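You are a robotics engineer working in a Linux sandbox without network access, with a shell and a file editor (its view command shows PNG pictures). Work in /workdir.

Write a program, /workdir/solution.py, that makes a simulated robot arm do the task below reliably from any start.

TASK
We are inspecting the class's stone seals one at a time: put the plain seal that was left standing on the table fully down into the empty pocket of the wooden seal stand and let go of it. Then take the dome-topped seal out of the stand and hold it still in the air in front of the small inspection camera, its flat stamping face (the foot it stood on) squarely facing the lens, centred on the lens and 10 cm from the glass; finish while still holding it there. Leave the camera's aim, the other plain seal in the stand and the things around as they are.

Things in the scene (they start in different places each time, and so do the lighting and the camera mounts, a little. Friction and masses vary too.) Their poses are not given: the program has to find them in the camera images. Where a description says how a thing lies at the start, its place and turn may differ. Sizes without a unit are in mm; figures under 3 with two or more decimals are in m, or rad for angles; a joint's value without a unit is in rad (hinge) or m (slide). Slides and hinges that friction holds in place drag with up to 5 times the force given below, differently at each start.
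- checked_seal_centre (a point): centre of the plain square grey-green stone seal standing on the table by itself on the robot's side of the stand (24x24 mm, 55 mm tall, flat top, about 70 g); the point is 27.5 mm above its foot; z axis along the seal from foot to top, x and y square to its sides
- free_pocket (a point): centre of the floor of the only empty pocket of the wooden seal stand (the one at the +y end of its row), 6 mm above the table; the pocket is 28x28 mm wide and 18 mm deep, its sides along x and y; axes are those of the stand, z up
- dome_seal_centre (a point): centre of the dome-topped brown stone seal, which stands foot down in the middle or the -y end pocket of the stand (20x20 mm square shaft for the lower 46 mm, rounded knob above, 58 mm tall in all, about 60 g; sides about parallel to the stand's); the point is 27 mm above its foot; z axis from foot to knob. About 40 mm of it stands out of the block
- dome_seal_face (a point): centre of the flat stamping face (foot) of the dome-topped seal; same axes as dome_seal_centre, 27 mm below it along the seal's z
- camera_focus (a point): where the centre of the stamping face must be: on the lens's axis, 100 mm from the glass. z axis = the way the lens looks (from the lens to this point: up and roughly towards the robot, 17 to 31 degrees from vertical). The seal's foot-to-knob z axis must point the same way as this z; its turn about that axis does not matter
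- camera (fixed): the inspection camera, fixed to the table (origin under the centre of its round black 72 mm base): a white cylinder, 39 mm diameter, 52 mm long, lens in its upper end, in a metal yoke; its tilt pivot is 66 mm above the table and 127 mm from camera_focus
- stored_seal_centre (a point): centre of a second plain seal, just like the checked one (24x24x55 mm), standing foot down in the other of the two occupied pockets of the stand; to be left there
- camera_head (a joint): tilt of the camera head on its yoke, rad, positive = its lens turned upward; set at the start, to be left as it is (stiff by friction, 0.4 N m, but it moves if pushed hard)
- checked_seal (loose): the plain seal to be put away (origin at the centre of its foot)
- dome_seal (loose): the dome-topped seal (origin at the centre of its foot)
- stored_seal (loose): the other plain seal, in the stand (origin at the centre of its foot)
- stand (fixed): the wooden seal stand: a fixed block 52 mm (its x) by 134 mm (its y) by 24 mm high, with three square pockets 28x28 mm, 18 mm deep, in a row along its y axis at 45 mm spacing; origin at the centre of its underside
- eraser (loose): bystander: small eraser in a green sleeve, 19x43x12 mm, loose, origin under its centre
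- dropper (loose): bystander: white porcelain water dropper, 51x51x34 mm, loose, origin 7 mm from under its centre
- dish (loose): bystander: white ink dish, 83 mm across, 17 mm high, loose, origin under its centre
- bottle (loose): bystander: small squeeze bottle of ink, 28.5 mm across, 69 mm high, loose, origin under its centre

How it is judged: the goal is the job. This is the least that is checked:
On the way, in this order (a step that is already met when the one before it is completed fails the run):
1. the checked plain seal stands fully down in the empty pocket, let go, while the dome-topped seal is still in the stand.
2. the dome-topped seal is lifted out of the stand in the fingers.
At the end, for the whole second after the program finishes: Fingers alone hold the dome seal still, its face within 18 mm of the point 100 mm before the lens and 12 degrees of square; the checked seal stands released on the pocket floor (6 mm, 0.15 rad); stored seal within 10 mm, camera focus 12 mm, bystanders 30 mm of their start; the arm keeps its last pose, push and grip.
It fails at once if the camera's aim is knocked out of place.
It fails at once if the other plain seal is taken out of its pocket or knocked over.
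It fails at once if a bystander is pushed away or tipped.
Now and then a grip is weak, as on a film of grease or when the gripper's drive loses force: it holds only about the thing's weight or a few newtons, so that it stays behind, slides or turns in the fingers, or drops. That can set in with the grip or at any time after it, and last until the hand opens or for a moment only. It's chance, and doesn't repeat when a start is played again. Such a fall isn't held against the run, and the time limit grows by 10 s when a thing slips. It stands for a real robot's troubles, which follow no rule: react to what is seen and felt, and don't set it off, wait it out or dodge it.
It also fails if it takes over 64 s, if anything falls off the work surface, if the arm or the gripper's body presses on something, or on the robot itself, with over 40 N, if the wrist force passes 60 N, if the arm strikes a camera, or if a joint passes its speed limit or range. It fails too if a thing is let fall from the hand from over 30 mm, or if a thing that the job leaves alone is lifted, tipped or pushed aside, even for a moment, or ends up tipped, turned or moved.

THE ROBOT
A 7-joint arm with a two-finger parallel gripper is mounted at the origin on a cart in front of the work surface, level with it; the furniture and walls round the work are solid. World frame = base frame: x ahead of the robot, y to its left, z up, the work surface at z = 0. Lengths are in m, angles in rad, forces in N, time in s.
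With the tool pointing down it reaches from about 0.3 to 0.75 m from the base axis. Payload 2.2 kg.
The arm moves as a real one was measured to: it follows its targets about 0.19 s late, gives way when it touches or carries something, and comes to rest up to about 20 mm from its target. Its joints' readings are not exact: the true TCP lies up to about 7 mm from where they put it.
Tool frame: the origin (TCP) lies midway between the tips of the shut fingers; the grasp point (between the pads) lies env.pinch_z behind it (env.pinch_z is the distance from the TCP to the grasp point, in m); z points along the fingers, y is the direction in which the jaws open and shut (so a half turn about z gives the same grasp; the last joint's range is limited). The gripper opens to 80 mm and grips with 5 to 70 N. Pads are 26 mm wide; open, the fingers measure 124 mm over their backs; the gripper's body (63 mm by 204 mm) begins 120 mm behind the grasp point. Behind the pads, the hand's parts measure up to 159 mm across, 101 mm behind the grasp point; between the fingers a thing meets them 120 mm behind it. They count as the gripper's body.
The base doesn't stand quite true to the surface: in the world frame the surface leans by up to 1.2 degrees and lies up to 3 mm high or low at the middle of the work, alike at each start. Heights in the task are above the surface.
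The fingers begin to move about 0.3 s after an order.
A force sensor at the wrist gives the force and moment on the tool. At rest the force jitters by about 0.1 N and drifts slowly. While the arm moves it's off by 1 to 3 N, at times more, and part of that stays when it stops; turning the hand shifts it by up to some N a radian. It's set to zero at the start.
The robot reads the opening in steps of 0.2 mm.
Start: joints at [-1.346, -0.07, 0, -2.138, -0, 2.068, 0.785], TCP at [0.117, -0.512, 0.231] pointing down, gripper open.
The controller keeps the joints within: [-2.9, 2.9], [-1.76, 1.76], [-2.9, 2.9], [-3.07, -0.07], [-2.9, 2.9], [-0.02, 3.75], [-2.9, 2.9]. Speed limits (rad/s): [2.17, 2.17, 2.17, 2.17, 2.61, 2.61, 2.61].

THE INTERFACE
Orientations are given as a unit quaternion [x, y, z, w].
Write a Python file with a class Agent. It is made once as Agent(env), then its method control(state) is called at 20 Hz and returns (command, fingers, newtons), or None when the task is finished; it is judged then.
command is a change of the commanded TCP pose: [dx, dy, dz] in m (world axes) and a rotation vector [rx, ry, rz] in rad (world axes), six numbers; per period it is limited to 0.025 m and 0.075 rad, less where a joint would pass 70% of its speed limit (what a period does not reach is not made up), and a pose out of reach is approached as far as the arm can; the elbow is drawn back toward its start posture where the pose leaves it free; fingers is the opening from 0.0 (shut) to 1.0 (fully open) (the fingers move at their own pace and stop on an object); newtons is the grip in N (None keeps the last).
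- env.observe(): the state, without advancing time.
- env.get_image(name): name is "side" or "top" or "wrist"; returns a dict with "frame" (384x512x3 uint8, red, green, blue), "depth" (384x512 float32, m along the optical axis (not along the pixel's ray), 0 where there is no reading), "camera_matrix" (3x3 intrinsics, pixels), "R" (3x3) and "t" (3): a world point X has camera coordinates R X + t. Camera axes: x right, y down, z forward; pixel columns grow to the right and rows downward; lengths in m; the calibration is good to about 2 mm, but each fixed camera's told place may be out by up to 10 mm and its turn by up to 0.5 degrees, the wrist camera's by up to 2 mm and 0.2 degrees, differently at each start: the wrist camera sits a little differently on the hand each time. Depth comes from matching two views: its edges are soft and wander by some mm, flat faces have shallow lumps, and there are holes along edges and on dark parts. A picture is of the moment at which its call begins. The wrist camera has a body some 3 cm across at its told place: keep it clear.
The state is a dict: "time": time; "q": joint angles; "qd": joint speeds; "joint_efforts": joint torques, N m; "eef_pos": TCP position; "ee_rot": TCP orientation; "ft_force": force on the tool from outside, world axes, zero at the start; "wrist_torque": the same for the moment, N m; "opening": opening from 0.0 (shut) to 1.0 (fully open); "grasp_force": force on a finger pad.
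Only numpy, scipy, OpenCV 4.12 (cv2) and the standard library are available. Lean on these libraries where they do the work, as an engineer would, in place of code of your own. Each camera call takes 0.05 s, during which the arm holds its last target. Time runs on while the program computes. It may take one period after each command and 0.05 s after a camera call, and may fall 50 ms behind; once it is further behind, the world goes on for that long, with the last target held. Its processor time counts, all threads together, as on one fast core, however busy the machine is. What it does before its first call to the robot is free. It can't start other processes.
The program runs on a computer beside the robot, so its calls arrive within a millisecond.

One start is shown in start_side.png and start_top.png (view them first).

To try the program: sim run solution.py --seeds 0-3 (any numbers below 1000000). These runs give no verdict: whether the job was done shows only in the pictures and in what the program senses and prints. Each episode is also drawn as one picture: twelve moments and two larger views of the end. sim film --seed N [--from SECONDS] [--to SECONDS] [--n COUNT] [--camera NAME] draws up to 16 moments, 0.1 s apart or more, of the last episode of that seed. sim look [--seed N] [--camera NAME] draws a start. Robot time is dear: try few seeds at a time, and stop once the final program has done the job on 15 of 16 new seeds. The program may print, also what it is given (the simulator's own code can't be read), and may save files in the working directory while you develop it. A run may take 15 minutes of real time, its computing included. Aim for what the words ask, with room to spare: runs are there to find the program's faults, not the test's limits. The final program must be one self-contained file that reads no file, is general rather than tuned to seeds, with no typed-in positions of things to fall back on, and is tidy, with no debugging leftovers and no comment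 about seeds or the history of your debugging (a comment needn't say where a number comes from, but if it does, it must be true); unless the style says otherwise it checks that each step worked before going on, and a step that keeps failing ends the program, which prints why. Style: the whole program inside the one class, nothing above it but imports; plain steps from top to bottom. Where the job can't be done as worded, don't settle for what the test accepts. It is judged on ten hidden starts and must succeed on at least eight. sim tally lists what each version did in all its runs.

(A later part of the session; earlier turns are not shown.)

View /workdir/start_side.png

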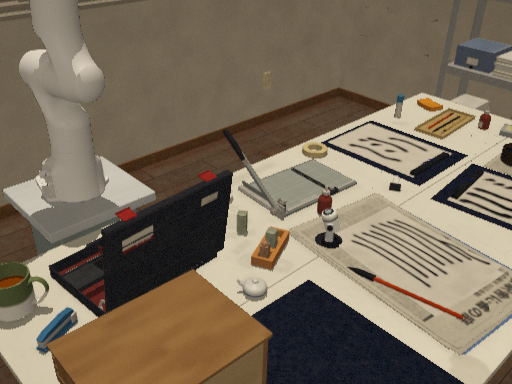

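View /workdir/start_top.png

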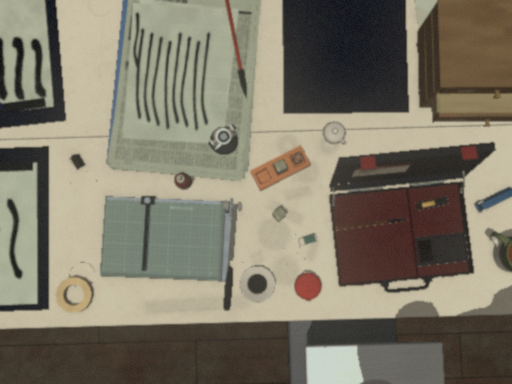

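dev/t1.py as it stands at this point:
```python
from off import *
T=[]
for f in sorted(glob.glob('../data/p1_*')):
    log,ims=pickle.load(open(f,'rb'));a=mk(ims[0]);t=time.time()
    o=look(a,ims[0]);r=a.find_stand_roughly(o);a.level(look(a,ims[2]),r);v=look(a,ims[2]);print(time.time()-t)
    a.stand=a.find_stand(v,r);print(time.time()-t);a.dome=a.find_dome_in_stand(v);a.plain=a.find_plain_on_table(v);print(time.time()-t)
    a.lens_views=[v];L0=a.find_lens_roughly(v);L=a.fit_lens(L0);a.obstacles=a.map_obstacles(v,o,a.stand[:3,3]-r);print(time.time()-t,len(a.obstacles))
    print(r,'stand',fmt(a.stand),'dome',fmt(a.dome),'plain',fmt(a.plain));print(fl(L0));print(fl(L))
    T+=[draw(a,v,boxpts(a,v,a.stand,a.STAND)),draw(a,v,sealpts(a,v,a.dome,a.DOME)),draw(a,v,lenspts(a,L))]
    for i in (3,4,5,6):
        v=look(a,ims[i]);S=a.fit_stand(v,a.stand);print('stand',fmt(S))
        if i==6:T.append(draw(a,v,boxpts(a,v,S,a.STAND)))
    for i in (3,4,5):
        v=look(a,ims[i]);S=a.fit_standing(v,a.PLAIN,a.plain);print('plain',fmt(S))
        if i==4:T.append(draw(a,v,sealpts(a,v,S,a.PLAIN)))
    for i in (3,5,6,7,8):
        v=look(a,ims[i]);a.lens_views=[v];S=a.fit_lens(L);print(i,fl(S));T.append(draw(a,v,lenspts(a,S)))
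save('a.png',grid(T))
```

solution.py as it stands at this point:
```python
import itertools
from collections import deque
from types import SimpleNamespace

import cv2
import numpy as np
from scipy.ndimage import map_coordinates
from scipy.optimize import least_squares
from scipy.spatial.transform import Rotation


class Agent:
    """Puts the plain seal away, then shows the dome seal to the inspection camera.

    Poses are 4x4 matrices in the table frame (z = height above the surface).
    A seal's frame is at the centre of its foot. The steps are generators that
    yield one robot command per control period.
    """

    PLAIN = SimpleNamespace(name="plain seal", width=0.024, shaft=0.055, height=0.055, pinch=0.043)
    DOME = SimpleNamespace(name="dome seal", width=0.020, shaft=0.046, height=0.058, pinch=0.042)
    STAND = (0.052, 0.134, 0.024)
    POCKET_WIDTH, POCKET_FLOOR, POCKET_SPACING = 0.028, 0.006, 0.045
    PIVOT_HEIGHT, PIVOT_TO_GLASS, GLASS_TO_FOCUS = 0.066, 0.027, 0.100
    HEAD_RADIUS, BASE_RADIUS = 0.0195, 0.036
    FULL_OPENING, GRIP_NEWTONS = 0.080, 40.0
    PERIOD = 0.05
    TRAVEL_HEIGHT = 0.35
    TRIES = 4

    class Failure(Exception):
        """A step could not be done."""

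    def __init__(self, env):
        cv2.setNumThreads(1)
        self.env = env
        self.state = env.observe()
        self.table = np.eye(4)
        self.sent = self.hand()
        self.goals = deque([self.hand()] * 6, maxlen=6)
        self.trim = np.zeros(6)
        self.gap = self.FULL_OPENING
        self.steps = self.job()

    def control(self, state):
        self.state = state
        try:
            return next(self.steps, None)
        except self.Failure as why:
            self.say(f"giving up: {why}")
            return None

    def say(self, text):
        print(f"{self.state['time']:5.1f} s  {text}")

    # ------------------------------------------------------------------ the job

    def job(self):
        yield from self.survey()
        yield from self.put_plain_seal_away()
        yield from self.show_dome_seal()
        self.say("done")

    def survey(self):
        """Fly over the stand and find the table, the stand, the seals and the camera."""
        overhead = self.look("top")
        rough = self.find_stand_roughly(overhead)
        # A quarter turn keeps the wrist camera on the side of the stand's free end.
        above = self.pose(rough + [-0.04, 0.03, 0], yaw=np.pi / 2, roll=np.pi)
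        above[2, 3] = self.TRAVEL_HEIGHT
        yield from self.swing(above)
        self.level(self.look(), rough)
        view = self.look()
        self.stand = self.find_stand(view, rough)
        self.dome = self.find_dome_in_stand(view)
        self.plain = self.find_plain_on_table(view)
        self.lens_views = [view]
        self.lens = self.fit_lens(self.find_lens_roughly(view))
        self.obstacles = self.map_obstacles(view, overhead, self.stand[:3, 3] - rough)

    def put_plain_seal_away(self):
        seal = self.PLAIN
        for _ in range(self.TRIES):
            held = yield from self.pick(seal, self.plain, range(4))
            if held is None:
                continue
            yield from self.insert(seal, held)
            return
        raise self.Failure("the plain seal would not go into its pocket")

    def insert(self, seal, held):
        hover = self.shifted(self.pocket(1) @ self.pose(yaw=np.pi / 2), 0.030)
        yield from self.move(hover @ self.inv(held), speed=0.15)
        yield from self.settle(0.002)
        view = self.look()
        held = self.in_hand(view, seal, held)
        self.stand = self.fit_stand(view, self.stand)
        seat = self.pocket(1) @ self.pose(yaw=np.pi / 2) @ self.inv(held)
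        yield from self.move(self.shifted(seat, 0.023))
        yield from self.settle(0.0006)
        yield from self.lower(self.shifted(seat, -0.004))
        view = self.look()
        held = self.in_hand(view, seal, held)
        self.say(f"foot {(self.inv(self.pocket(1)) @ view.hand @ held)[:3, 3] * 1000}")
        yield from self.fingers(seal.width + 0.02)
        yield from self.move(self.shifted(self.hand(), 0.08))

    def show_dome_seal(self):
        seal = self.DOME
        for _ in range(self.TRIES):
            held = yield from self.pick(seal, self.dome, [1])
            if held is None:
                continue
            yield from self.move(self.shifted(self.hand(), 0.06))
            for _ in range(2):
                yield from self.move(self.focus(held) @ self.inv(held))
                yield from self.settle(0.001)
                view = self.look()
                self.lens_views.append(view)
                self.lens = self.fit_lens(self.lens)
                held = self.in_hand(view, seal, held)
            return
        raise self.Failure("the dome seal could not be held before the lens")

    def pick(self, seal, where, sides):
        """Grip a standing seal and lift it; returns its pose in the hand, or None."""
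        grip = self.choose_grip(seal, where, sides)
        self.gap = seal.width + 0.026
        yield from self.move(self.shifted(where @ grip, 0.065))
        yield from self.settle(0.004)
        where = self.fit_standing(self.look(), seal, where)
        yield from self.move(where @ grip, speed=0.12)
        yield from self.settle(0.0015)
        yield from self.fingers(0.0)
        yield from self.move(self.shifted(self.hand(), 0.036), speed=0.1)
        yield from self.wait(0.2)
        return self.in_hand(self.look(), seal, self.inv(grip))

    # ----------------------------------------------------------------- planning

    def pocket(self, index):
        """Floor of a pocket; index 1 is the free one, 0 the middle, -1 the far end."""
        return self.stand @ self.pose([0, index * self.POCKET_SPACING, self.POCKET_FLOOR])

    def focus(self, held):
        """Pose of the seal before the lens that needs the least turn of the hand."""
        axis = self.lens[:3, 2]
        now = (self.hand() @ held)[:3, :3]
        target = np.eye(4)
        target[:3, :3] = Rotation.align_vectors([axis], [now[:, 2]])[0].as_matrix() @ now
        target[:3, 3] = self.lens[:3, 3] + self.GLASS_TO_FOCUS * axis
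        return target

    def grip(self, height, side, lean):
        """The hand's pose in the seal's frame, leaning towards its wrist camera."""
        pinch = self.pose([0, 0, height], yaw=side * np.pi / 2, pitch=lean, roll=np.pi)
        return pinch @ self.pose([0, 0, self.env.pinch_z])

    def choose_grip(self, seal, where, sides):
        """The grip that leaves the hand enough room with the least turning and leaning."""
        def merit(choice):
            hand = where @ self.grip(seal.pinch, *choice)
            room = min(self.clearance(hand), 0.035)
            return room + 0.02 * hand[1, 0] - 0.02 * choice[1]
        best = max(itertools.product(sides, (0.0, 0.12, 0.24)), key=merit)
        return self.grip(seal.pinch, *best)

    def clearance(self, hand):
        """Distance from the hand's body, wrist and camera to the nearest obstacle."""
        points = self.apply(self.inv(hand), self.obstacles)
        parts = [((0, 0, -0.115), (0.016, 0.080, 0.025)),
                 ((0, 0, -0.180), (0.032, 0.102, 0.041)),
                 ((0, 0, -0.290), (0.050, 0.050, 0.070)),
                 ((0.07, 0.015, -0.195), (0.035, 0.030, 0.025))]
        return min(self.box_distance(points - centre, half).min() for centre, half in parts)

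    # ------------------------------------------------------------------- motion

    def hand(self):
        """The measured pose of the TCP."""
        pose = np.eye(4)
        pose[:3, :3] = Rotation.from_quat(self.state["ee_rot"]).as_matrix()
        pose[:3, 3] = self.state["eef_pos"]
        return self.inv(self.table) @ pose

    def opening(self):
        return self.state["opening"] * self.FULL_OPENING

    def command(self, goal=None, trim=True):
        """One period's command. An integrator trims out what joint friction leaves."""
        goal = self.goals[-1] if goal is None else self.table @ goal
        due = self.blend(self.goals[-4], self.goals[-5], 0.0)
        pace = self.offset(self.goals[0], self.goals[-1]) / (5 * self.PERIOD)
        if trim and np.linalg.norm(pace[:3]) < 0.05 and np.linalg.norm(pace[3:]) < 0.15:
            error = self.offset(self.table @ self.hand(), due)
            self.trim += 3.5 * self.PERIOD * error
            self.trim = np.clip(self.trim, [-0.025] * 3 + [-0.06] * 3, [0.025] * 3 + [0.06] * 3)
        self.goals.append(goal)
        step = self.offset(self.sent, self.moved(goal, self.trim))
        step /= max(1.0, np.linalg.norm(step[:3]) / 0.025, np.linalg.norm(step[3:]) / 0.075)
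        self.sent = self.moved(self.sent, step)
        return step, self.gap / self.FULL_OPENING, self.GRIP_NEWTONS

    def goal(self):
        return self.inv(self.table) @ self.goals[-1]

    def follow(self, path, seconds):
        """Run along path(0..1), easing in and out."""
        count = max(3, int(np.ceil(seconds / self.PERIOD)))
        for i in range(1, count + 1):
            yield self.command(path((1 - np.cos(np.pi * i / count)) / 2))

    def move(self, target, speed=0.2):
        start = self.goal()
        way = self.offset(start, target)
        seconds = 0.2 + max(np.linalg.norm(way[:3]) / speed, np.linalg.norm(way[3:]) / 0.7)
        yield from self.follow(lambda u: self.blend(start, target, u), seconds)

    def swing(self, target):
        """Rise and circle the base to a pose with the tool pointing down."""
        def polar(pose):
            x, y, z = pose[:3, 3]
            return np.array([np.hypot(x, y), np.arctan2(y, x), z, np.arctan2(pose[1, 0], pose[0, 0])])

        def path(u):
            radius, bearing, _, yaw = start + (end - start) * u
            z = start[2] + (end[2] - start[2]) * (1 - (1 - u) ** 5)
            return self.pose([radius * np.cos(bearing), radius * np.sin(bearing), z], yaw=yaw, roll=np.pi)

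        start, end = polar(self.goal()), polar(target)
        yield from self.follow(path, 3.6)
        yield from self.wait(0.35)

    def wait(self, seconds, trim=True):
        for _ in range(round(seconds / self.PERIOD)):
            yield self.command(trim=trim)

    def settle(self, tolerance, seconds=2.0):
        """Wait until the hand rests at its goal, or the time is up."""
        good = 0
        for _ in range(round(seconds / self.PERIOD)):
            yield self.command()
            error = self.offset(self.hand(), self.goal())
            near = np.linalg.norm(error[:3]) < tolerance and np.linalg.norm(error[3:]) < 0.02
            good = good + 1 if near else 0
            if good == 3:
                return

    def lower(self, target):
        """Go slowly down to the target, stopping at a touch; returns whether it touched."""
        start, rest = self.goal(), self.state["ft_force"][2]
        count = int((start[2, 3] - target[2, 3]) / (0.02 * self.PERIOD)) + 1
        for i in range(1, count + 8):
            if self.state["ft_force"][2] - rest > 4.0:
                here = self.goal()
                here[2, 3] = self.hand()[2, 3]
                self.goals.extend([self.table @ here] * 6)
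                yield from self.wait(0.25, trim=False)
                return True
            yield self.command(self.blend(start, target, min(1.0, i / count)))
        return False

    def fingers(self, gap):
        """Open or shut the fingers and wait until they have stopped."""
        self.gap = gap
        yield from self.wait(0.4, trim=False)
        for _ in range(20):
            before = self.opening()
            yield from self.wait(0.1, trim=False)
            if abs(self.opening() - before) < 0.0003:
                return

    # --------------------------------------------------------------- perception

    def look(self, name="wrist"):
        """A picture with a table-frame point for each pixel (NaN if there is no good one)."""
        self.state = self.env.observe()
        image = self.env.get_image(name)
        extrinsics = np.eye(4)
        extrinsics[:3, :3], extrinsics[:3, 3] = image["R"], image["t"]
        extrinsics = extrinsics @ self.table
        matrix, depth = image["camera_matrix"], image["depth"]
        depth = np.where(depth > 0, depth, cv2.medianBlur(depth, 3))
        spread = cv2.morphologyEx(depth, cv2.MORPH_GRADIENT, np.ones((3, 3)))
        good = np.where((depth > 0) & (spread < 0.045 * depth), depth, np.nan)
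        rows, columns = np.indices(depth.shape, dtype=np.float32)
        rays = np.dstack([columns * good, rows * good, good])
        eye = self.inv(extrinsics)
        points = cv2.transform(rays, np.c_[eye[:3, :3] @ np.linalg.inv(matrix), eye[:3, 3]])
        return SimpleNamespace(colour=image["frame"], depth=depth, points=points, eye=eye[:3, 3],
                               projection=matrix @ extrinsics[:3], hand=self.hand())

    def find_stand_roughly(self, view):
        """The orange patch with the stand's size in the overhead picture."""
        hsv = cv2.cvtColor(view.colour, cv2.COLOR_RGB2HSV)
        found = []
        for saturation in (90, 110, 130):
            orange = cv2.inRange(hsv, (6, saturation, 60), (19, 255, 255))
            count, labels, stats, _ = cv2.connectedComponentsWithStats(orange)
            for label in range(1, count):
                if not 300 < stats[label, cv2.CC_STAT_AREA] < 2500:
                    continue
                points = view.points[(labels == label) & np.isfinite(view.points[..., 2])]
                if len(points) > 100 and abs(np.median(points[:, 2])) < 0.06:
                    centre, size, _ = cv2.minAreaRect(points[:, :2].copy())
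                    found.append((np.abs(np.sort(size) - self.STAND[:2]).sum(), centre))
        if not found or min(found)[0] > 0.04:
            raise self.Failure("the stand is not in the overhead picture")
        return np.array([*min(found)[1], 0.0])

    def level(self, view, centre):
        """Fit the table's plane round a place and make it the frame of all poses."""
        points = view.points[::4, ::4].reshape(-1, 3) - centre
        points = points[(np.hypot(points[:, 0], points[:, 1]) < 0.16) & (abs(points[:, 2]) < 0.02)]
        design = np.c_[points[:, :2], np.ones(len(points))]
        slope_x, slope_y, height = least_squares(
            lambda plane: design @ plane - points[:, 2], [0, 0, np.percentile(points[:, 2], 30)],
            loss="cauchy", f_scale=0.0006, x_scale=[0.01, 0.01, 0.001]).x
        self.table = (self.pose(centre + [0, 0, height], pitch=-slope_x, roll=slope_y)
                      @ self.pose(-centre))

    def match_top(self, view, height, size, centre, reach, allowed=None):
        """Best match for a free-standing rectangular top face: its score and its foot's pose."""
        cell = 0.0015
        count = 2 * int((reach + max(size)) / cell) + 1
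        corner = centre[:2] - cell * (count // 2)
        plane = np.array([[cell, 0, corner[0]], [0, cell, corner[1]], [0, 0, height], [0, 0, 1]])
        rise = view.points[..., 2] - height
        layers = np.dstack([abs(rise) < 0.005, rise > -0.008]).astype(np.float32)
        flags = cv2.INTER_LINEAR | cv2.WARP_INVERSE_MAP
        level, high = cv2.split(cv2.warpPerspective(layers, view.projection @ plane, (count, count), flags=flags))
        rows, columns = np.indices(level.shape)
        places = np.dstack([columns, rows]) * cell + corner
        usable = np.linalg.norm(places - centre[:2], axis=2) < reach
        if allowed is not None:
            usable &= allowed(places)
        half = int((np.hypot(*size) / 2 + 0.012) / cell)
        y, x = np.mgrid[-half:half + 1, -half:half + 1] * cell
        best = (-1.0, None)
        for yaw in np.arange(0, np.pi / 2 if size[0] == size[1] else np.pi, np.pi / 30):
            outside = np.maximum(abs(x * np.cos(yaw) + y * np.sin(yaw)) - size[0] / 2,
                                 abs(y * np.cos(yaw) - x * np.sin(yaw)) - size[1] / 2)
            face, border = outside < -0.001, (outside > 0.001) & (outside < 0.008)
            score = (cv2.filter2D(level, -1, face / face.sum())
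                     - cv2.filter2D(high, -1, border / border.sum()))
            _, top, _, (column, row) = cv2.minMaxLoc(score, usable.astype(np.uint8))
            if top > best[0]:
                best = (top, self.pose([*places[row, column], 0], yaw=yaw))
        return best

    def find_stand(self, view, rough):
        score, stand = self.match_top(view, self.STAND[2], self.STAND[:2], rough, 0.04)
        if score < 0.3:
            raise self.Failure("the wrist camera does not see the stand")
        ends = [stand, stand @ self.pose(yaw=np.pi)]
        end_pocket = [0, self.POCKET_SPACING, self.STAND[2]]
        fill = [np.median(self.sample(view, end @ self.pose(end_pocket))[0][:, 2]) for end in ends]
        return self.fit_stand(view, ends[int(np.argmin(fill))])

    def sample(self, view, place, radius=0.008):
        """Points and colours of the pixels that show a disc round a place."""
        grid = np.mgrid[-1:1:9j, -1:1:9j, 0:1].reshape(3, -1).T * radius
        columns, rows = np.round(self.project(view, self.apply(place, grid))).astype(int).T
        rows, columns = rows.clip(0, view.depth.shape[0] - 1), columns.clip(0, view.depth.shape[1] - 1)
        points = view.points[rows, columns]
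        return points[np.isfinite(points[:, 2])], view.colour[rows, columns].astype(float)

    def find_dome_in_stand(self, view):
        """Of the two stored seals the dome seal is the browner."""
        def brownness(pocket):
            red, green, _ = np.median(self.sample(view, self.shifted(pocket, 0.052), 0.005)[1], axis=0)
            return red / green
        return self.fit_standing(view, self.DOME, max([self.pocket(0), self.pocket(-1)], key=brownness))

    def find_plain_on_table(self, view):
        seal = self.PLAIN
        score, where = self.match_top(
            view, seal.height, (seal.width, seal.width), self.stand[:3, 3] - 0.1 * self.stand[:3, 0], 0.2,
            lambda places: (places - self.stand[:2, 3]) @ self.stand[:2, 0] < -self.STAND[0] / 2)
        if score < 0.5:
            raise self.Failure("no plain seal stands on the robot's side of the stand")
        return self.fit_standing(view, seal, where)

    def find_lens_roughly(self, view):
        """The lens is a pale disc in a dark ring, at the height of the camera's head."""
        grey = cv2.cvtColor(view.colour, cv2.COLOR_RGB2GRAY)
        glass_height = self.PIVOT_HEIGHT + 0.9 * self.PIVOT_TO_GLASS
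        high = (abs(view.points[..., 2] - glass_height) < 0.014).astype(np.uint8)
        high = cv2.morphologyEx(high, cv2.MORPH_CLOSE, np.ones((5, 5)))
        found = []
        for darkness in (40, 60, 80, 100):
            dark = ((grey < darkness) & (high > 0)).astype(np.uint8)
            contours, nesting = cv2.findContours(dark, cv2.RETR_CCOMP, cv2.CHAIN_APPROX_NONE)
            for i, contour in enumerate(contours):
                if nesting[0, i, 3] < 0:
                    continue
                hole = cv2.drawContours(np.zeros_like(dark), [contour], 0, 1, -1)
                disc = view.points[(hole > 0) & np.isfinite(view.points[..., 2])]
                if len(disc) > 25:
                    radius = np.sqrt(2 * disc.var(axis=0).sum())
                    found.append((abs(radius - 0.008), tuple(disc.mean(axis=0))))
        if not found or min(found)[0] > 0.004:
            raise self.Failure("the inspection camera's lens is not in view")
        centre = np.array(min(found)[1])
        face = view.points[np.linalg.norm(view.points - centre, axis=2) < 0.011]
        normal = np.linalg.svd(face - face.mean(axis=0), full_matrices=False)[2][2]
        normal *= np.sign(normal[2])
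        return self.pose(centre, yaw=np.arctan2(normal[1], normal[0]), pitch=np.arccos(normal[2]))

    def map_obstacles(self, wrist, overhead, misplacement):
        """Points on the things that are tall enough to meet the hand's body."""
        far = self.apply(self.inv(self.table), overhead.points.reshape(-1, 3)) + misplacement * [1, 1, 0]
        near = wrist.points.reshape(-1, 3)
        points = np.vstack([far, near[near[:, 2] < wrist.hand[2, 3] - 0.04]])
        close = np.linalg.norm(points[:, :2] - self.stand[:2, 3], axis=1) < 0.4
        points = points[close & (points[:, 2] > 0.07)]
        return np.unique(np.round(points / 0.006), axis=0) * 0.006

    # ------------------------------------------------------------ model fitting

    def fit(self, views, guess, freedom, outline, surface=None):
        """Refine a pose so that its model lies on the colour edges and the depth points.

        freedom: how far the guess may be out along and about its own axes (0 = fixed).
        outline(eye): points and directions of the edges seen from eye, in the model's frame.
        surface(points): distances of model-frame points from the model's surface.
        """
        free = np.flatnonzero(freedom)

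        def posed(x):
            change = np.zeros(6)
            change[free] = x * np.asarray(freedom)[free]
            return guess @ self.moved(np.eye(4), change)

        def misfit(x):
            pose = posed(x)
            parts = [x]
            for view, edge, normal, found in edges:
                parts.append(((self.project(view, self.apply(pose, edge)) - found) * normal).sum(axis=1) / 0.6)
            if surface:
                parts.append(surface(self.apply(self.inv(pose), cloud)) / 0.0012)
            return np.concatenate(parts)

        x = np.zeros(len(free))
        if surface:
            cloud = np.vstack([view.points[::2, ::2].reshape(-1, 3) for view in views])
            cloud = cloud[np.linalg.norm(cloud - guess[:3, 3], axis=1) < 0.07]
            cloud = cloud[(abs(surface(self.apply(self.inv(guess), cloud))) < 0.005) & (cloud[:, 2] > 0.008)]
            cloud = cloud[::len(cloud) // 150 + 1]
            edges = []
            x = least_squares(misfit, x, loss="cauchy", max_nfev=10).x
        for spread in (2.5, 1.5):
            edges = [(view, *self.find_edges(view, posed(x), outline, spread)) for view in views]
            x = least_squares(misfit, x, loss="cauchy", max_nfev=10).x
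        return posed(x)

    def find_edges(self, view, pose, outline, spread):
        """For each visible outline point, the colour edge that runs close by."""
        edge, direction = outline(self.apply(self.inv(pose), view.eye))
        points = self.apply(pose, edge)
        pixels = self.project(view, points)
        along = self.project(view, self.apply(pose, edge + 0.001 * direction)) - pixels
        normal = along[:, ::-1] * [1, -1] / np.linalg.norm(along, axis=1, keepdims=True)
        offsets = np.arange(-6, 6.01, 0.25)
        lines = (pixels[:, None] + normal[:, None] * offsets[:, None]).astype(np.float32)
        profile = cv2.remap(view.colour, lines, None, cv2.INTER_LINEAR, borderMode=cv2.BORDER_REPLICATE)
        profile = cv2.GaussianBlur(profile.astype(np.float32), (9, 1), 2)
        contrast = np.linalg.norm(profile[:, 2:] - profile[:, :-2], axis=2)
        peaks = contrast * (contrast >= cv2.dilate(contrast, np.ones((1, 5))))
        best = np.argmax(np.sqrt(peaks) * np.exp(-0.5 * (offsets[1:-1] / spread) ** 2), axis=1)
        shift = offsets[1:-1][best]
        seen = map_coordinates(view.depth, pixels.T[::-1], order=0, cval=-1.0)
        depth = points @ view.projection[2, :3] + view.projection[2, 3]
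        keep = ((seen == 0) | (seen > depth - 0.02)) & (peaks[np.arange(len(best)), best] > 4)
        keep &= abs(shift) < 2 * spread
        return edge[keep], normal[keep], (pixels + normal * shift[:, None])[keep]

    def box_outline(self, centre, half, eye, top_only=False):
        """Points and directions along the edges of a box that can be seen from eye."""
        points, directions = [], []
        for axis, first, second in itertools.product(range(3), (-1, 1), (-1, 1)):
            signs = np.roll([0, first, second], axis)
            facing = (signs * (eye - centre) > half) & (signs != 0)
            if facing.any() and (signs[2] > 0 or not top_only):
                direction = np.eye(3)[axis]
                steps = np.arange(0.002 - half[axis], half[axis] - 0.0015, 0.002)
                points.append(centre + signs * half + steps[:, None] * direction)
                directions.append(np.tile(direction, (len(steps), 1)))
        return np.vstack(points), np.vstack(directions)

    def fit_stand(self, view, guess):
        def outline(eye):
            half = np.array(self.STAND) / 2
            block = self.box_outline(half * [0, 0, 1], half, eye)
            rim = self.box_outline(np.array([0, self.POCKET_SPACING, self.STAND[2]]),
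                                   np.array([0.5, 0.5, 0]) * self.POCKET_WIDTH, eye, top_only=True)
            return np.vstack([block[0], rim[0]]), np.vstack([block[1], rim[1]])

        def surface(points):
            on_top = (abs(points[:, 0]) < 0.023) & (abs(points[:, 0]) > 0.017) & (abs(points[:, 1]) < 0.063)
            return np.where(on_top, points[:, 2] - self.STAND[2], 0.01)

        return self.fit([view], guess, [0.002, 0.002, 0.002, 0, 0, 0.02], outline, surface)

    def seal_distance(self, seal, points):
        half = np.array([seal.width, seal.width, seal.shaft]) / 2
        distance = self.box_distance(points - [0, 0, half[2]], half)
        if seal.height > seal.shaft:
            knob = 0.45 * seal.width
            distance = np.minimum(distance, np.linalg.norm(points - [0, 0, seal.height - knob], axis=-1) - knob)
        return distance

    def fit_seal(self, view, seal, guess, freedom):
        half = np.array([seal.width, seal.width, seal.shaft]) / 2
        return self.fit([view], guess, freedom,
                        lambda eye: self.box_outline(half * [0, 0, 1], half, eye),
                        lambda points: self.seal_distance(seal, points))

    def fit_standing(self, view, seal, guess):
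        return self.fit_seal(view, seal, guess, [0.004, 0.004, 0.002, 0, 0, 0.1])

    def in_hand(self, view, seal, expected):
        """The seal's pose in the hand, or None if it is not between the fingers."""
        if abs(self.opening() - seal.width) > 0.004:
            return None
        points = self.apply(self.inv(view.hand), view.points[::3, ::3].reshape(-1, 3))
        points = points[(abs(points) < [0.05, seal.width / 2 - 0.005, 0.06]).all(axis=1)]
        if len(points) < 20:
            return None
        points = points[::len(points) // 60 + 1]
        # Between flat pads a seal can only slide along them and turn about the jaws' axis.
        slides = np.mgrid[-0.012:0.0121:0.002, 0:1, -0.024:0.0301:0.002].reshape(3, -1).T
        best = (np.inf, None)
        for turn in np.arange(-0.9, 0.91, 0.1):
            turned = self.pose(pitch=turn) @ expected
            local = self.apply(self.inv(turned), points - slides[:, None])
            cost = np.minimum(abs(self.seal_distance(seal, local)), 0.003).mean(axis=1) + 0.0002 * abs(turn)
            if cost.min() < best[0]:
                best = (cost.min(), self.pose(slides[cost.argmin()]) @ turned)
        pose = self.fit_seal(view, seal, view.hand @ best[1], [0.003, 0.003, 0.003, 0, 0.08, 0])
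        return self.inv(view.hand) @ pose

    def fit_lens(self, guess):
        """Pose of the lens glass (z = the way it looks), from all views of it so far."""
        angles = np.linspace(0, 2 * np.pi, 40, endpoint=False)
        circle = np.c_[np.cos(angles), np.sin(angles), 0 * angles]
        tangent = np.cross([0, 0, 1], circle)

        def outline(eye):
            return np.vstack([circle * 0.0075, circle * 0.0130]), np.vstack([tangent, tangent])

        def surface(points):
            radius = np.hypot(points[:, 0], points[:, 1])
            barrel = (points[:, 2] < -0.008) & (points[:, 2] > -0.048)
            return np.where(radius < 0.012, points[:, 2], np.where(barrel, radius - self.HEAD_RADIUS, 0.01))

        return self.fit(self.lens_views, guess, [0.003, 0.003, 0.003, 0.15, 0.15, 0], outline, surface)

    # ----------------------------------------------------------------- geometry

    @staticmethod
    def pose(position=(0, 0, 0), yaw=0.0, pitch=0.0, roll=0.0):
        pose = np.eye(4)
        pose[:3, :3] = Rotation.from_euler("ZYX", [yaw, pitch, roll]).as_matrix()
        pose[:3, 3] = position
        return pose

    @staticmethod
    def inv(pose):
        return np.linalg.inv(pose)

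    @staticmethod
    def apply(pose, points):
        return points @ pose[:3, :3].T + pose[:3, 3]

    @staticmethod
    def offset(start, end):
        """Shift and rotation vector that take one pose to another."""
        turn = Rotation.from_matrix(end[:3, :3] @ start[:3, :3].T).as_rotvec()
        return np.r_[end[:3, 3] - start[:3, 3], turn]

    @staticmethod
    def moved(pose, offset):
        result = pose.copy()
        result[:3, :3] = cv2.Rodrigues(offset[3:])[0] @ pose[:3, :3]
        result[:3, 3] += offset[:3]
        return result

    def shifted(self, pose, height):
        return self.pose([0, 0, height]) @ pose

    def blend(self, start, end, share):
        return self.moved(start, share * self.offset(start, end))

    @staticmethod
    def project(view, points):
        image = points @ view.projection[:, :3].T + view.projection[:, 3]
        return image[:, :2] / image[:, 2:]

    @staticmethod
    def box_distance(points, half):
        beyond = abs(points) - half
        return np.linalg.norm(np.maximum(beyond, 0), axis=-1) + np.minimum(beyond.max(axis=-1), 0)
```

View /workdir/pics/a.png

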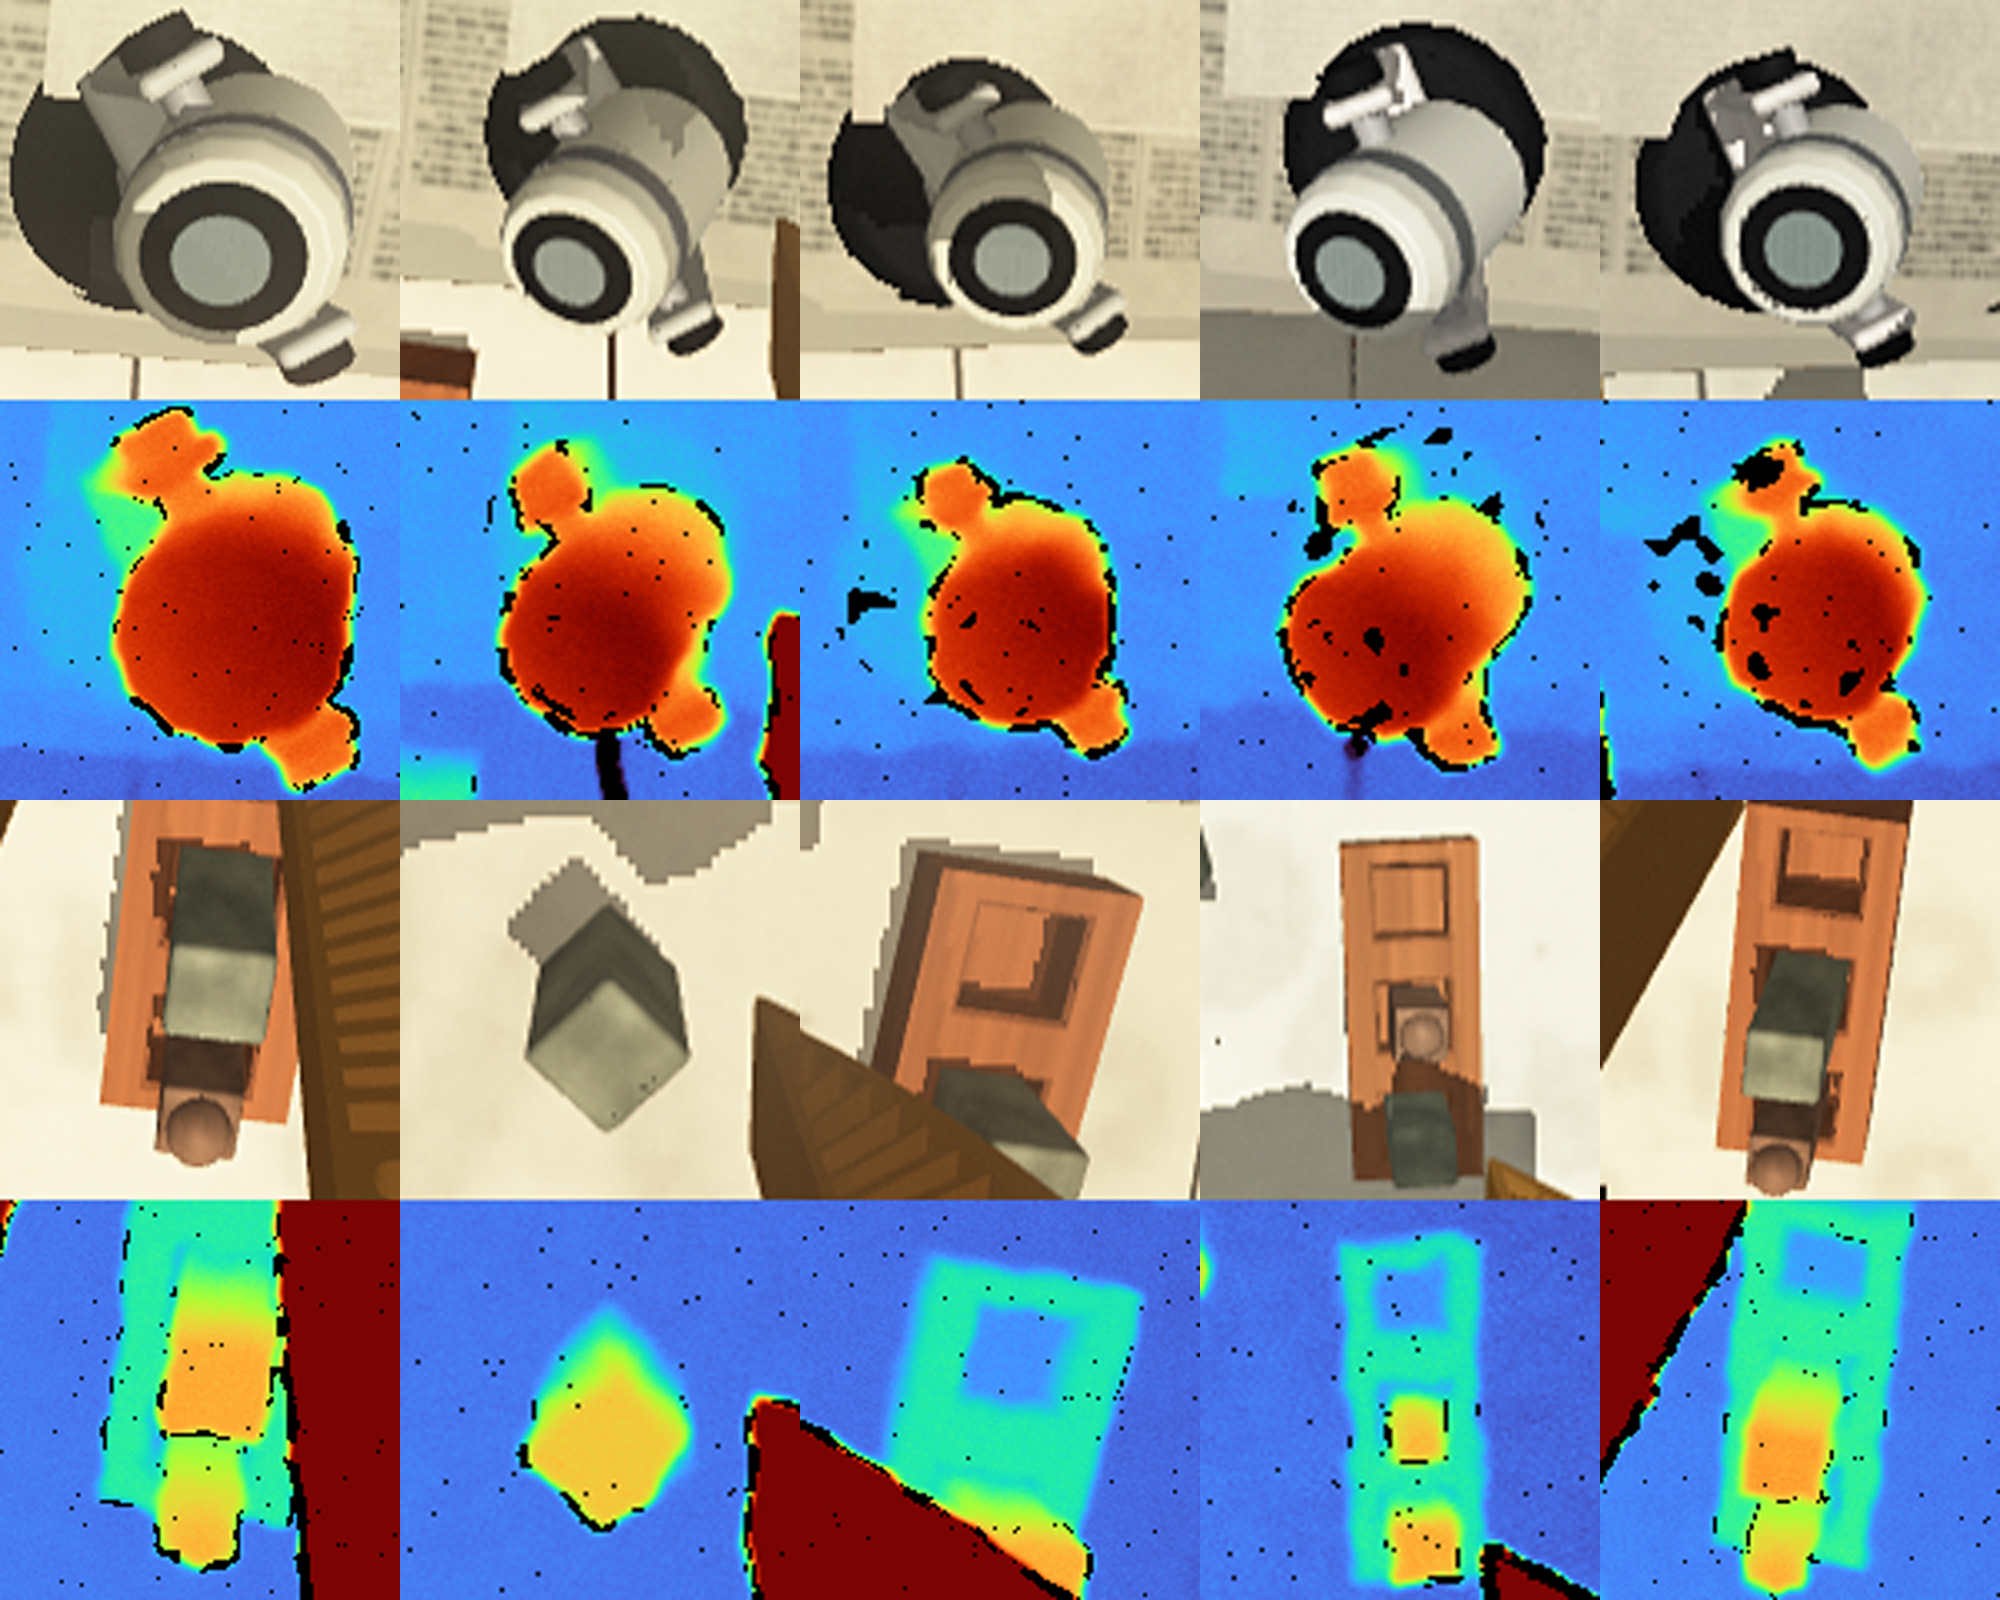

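```bash
cd /workdir; python3 - <<'E'
s=open('solution.py').read()
a=s.index("    def find_lens_roughly");b=s.index("        face = view.points[np.linalg.norm(view.points - centre")
s=s[:a]+'''    def find_lens_roughly(self, view):
        """The lens is a pale disc in a dark ring in a white rim, at the head's height."""
        height = self.PIVOT_HEIGHT + 0.9 * self.PIVOT_TO_GLASS
        grey = np.log(cv2.cvtColor(view.colour, cv2.COLOR_RGB2GRAY) + np.float32(20))
        layers = np.dstack([grey, abs(view.points[..., 2] - height) < 0.012])
        (grey, high), places = self.plan_view(view, layers, height, view.eye, 0.35)
        radius = np.hypot(*np.mgrid[-13:14, -13:14]) * self.CELL

        def mean(layer, inner, outer):
            band = (radius >= inner) & (radius < outer)
            return cv2.filter2D(layer, -1, band / band.sum())

        contrast = np.minimum(mean(grey, 0, 0.006), mean(grey, 0.0145, 0.018)) - mean(grey, 0.0085, 0.012)
        _, score, _, (column, row) = cv2.minMaxLoc(contrast * (mean(high, 0, 0.015) > 0.5))
        if score < 0.2:
            raise self.Failure("the inspection camera's lens is not in view")
        disc = self.sample(view, self.pose([*places[row, column], height]), 0.006)[0]
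        centre = disc.mean(axis=0)
'''+s[b:]
a=s.index("    def match_top");b=s.index("        usable = np.linalg")
s=s[:a]+'''    def plan_view(self, view, layers, height, centre, reach):
        """Picture layers redrawn on a level plane, and the place of each of its cells."""
        count = 2 * int(reach / self.CELL) + 1
        corner = centre[:2] - self.CELL * (count // 2)
        plane = np.array([[self.CELL, 0, corner[0]], [0, self.CELL, corner[1]], [0, 0, height], [0, 0, 1]])
        drawn = cv2.warpPerspective(layers.astype(np.float32), view.projection @ plane, (count, count),
                                    flags=cv2.INTER_LINEAR | cv2.WARP_INVERSE_MAP)
        return cv2.split(drawn), np.dstack(np.indices((count, count))[::-1]) * self.CELL + corner

    def match_top(self, view, height, size, centre, reach, allowed=None):
        """Best match for a free-standing rectangular top face: its score and its foot's pose."""
        rise = view.points[..., 2] - height
        layers = np.dstack([abs(rise) < 0.005, rise > -0.008])
        (level, high), places = self.plan_view(view, layers, height, centre, reach + max(size) / 2 + 0.015)
'''+s[b:]
s=s.replace("/ cell)","/ self.CELL)").replace("] * cell","] * self.CELL").replace("    TRIES = 4","    TRIES = 4\n    CELL = 0.0015")
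s=s.replace('x = least_squares(misfit, x, loss="cauchy", max_nfev=10).x','x = least_squares(misfit, x, loss="soft_l1", xtol=1e-2, ftol=1e-4).x')
open('solution.py','w').write(s)
E
cd dev; python3 t1.py
```

View /workdir/pics/a.png

```text
0.09953761100769043
0.42397499084472656
0.8503024578094482
1.138540267944336 2096
[0.58 0.2  0.  ] stand [585.72 184.44   0.13] [-6.  0.  0.] dome [581.08 139.04   2.05] [-2.42  0.    0.  ] plain [495.78 212.3   -0.67] [39.73  0.    0.  ]
glass [650.31 305.4   89.36] az -151.0 tilt 29.7 focus [606.95 281.4  176.21] pivot [662.02 311.88  65.91]
glass [650.28 305.74  89.13] az -151.1 tilt 29.7 focus [606.91 281.78 175.99] pivot [661.98 312.21  65.67]
stand [586.49 184.65  -0.25] [-6.04  0.    0.  ]
stand [586.75 185.62  -0.96] [-6.08  0.    0.  ]
stand [586.53 184.9   -0.44] [-6.24  0.    0.  ]
stand [586.77 185.94  -0.2 ] [-6.63  0.    0.  ]
plain [496.33 213.62  -0.81] [36.87  0.    0.  ]
plain [496.33 214.79  -1.19] [40.72  0.    0.  ]
plain [496.75 214.41  -0.23] [47.45  0.    0.  ]
3 glass [650.63 307.69  88.73] az -148.6 tilt 28.1 focus [610.44 283.14 176.94] pivot [661.48 314.32  64.91]
5 glass [651.31 307.69  88.69] az -151.0 tilt 29.3 focus [608.53 283.94 175.9 ] pivot [662.86 314.11  65.14]
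6 glass [651.47 309.09  89.39] az -154.8 tilt 26.3 focus [611.38 290.21 179.04] pivot [662.29 314.18  65.19]
7 glass [652.47 308.63  91.22] az -151.3 tilt 24.4 focus [616.26 288.77 182.3 ] pivot [662.25 313.99  66.63]
8 glass [651.23 308.76  89.06] az -149.1 tilt 25.1 focus [614.8  286.95 179.6 ] pivot [661.06 314.65  64.61]
0.058243751525878906
0.3822357654571533
0.783801794052124
1.0356559753417969 1792
[0.49 0.19 0.  ] stand [491.28 181.59  -0.34] [1.5 0.  0. ] dome [491.91 179.96   1.71] [2.87 0.   0.  ] plain [398.91 243.67  -0.01] [18.02  0.    0.  ]
glass [670.79 308.57  90.34] az -158.0 tilt 27.8 focus [627.52 291.06 178.77] pivot [682.47 313.3   66.46]
glass [670.81 308.59  90.29] az -158.0 tilt 27.8 focus [627.52 291.06 178.72] pivot [682.5  313.32  66.42]
stand [491.54 182.09   0.07] [1.55 0.   0.  ]
stand [492.41 183.83   0.3 ] [2.07 0.   0.  ]
stand [492.04 182.74   0.8 ] [1.7 0.  0. ]
stand [492.62 183.14   0.5 ] [2.06 0.   0.  ]
plain [400.24 244.9    0.28] [10.58  0.    0.  ]
plain [400.4  246.08   0.11] [12.3  0.   0. ]
plain [399.84 245.45   0.74] [17.23  0.    0.  ]
3 glass [670.78 313.13  91.19] az -164.0 tilt 27.7 focus [626.13 300.35 179.75] pivot [682.84 316.59  67.28]
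5 glass [670.9  308.8   90.11] az -157.4 tilt 28.2 focus [627.27 290.61 178.23] pivot [682.68 313.71  66.32]
6 glass [672.11 310.18  91.32] az -152.6 tilt 28.7 focus [629.41 288.05 179.  ] pivot [683.64 316.16  67.65]
7 glass [672.19 310.38  93.62] az -162.8 tilt 25.6 focus [630.85 297.61 183.77] pivot [683.35 313.83  69.28]
8 glass [671.15 310.    91.47] az -155.5 tilt 27.6 focus [629.02 290.84 180.12] pivot [682.52 315.17  67.54]
```

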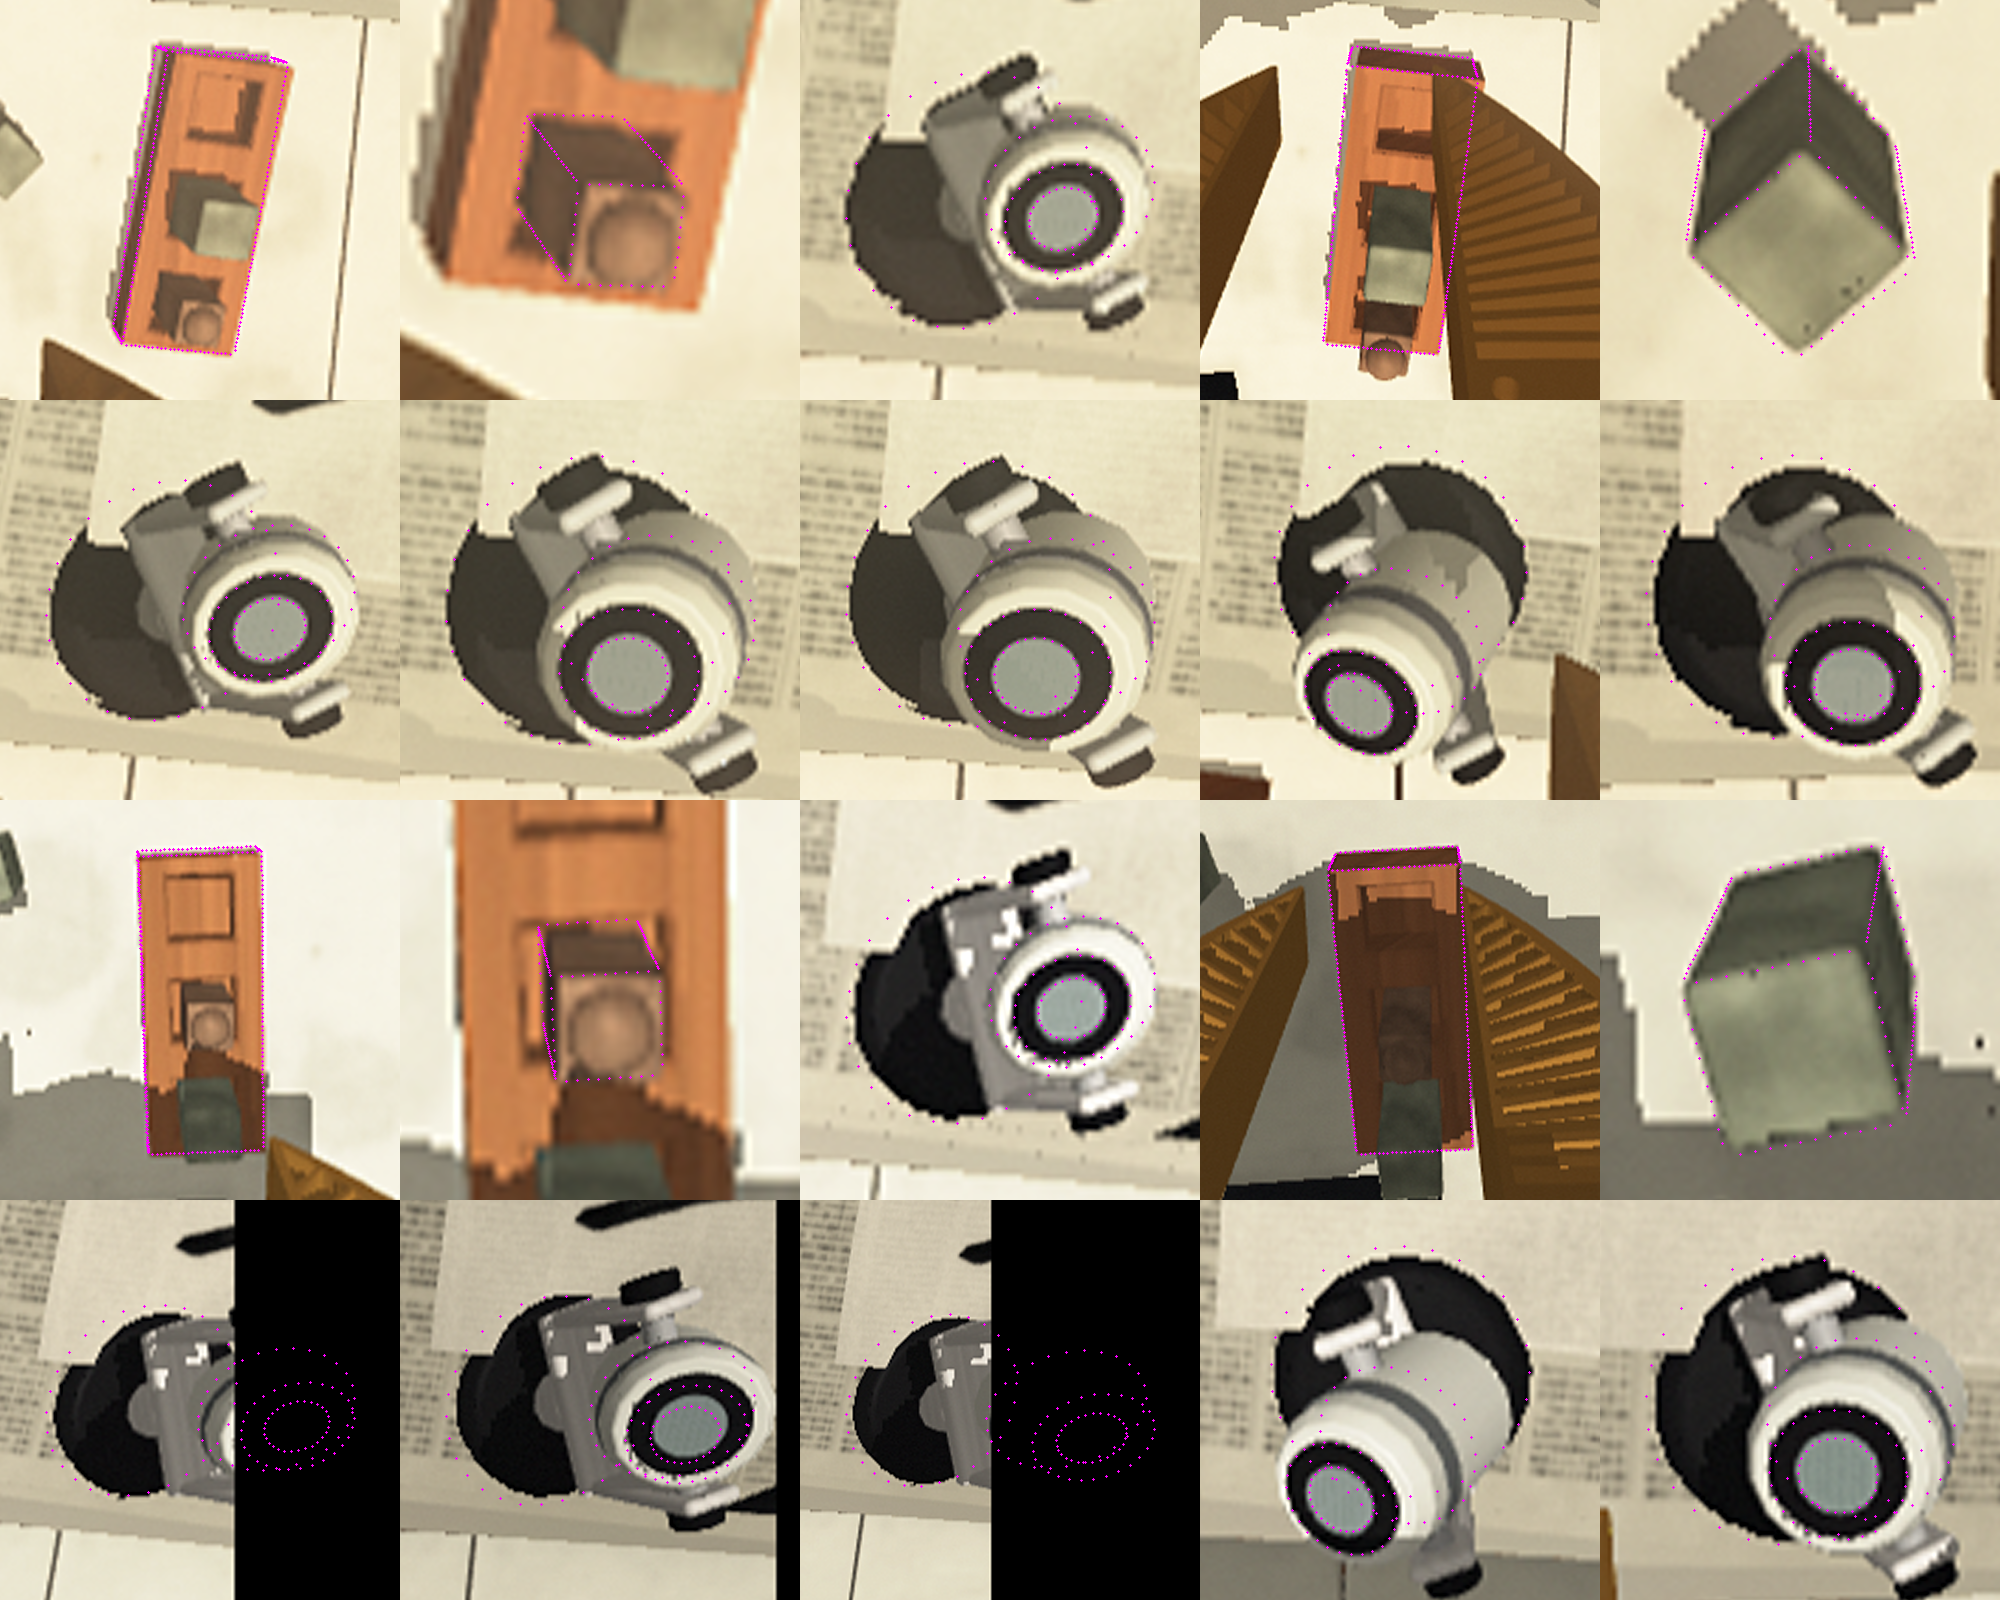

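```bash
cd /workdir; python3 - <<'E'
s=open('solution.py').read()
s=s.replace("cloud)) / 0.0012)","cloud)) / 0.003)")
s=s.replace('x = least_squares(misfit, x, loss="soft_l1", xtol=1e-2, ftol=1e-4).x','x = least_squares(misfit, x, loss="cauchy", ftol=1e-4, max_nfev=20).x')
s=s.replace("for spread in (2.5, 1.5)","for spread in (3.0, 2.0, 1.2)")
open('solution.py','w').write(s)
E
cd dev; cat >> t1.py <<'E'
    # radial profiles on the lens plane and along the barrel
    for i in (2,5,7,8):
        v=look(a,ims[i]);a.lens_views=[v];S=a.fit_lens(L)
        an=np.linspace(0,2*np.pi,90);c=np.c_[np.cos(an),np.sin(an),0*an];g=v.colour.mean(2).astype(np.float32)
        def val(P): return cv2.remap(g,a.project(v,a.apply(S,P)).astype(np.float32)[None],None,1).mean()
        r=np.arange(.005,.017,.0001);d=np.gradient([val(c*x) for x in r]);print('radii',(r[:50]*d[:50]**2).sum()/(d[:50]**2).sum()*1e3,(r[60:105]*d[60:105]**2).sum()/(d[60:105]**2).sum()*1e3)
        e=a.apply(a.inv(S),v.eye);k=c@e/np.hypot(*e[:2])>.7
        if i==7:print([(int(z*1000),int(val(c[k]*.0195+[0,0,z]))) for z in np.arange(0,-.056,-.001)])
E
python3 t1.py
```

```text
  File "/workdir/dev/t1.py", line 20
    for i in (2,5,7,8):
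IndentationError: unexpected indent
```

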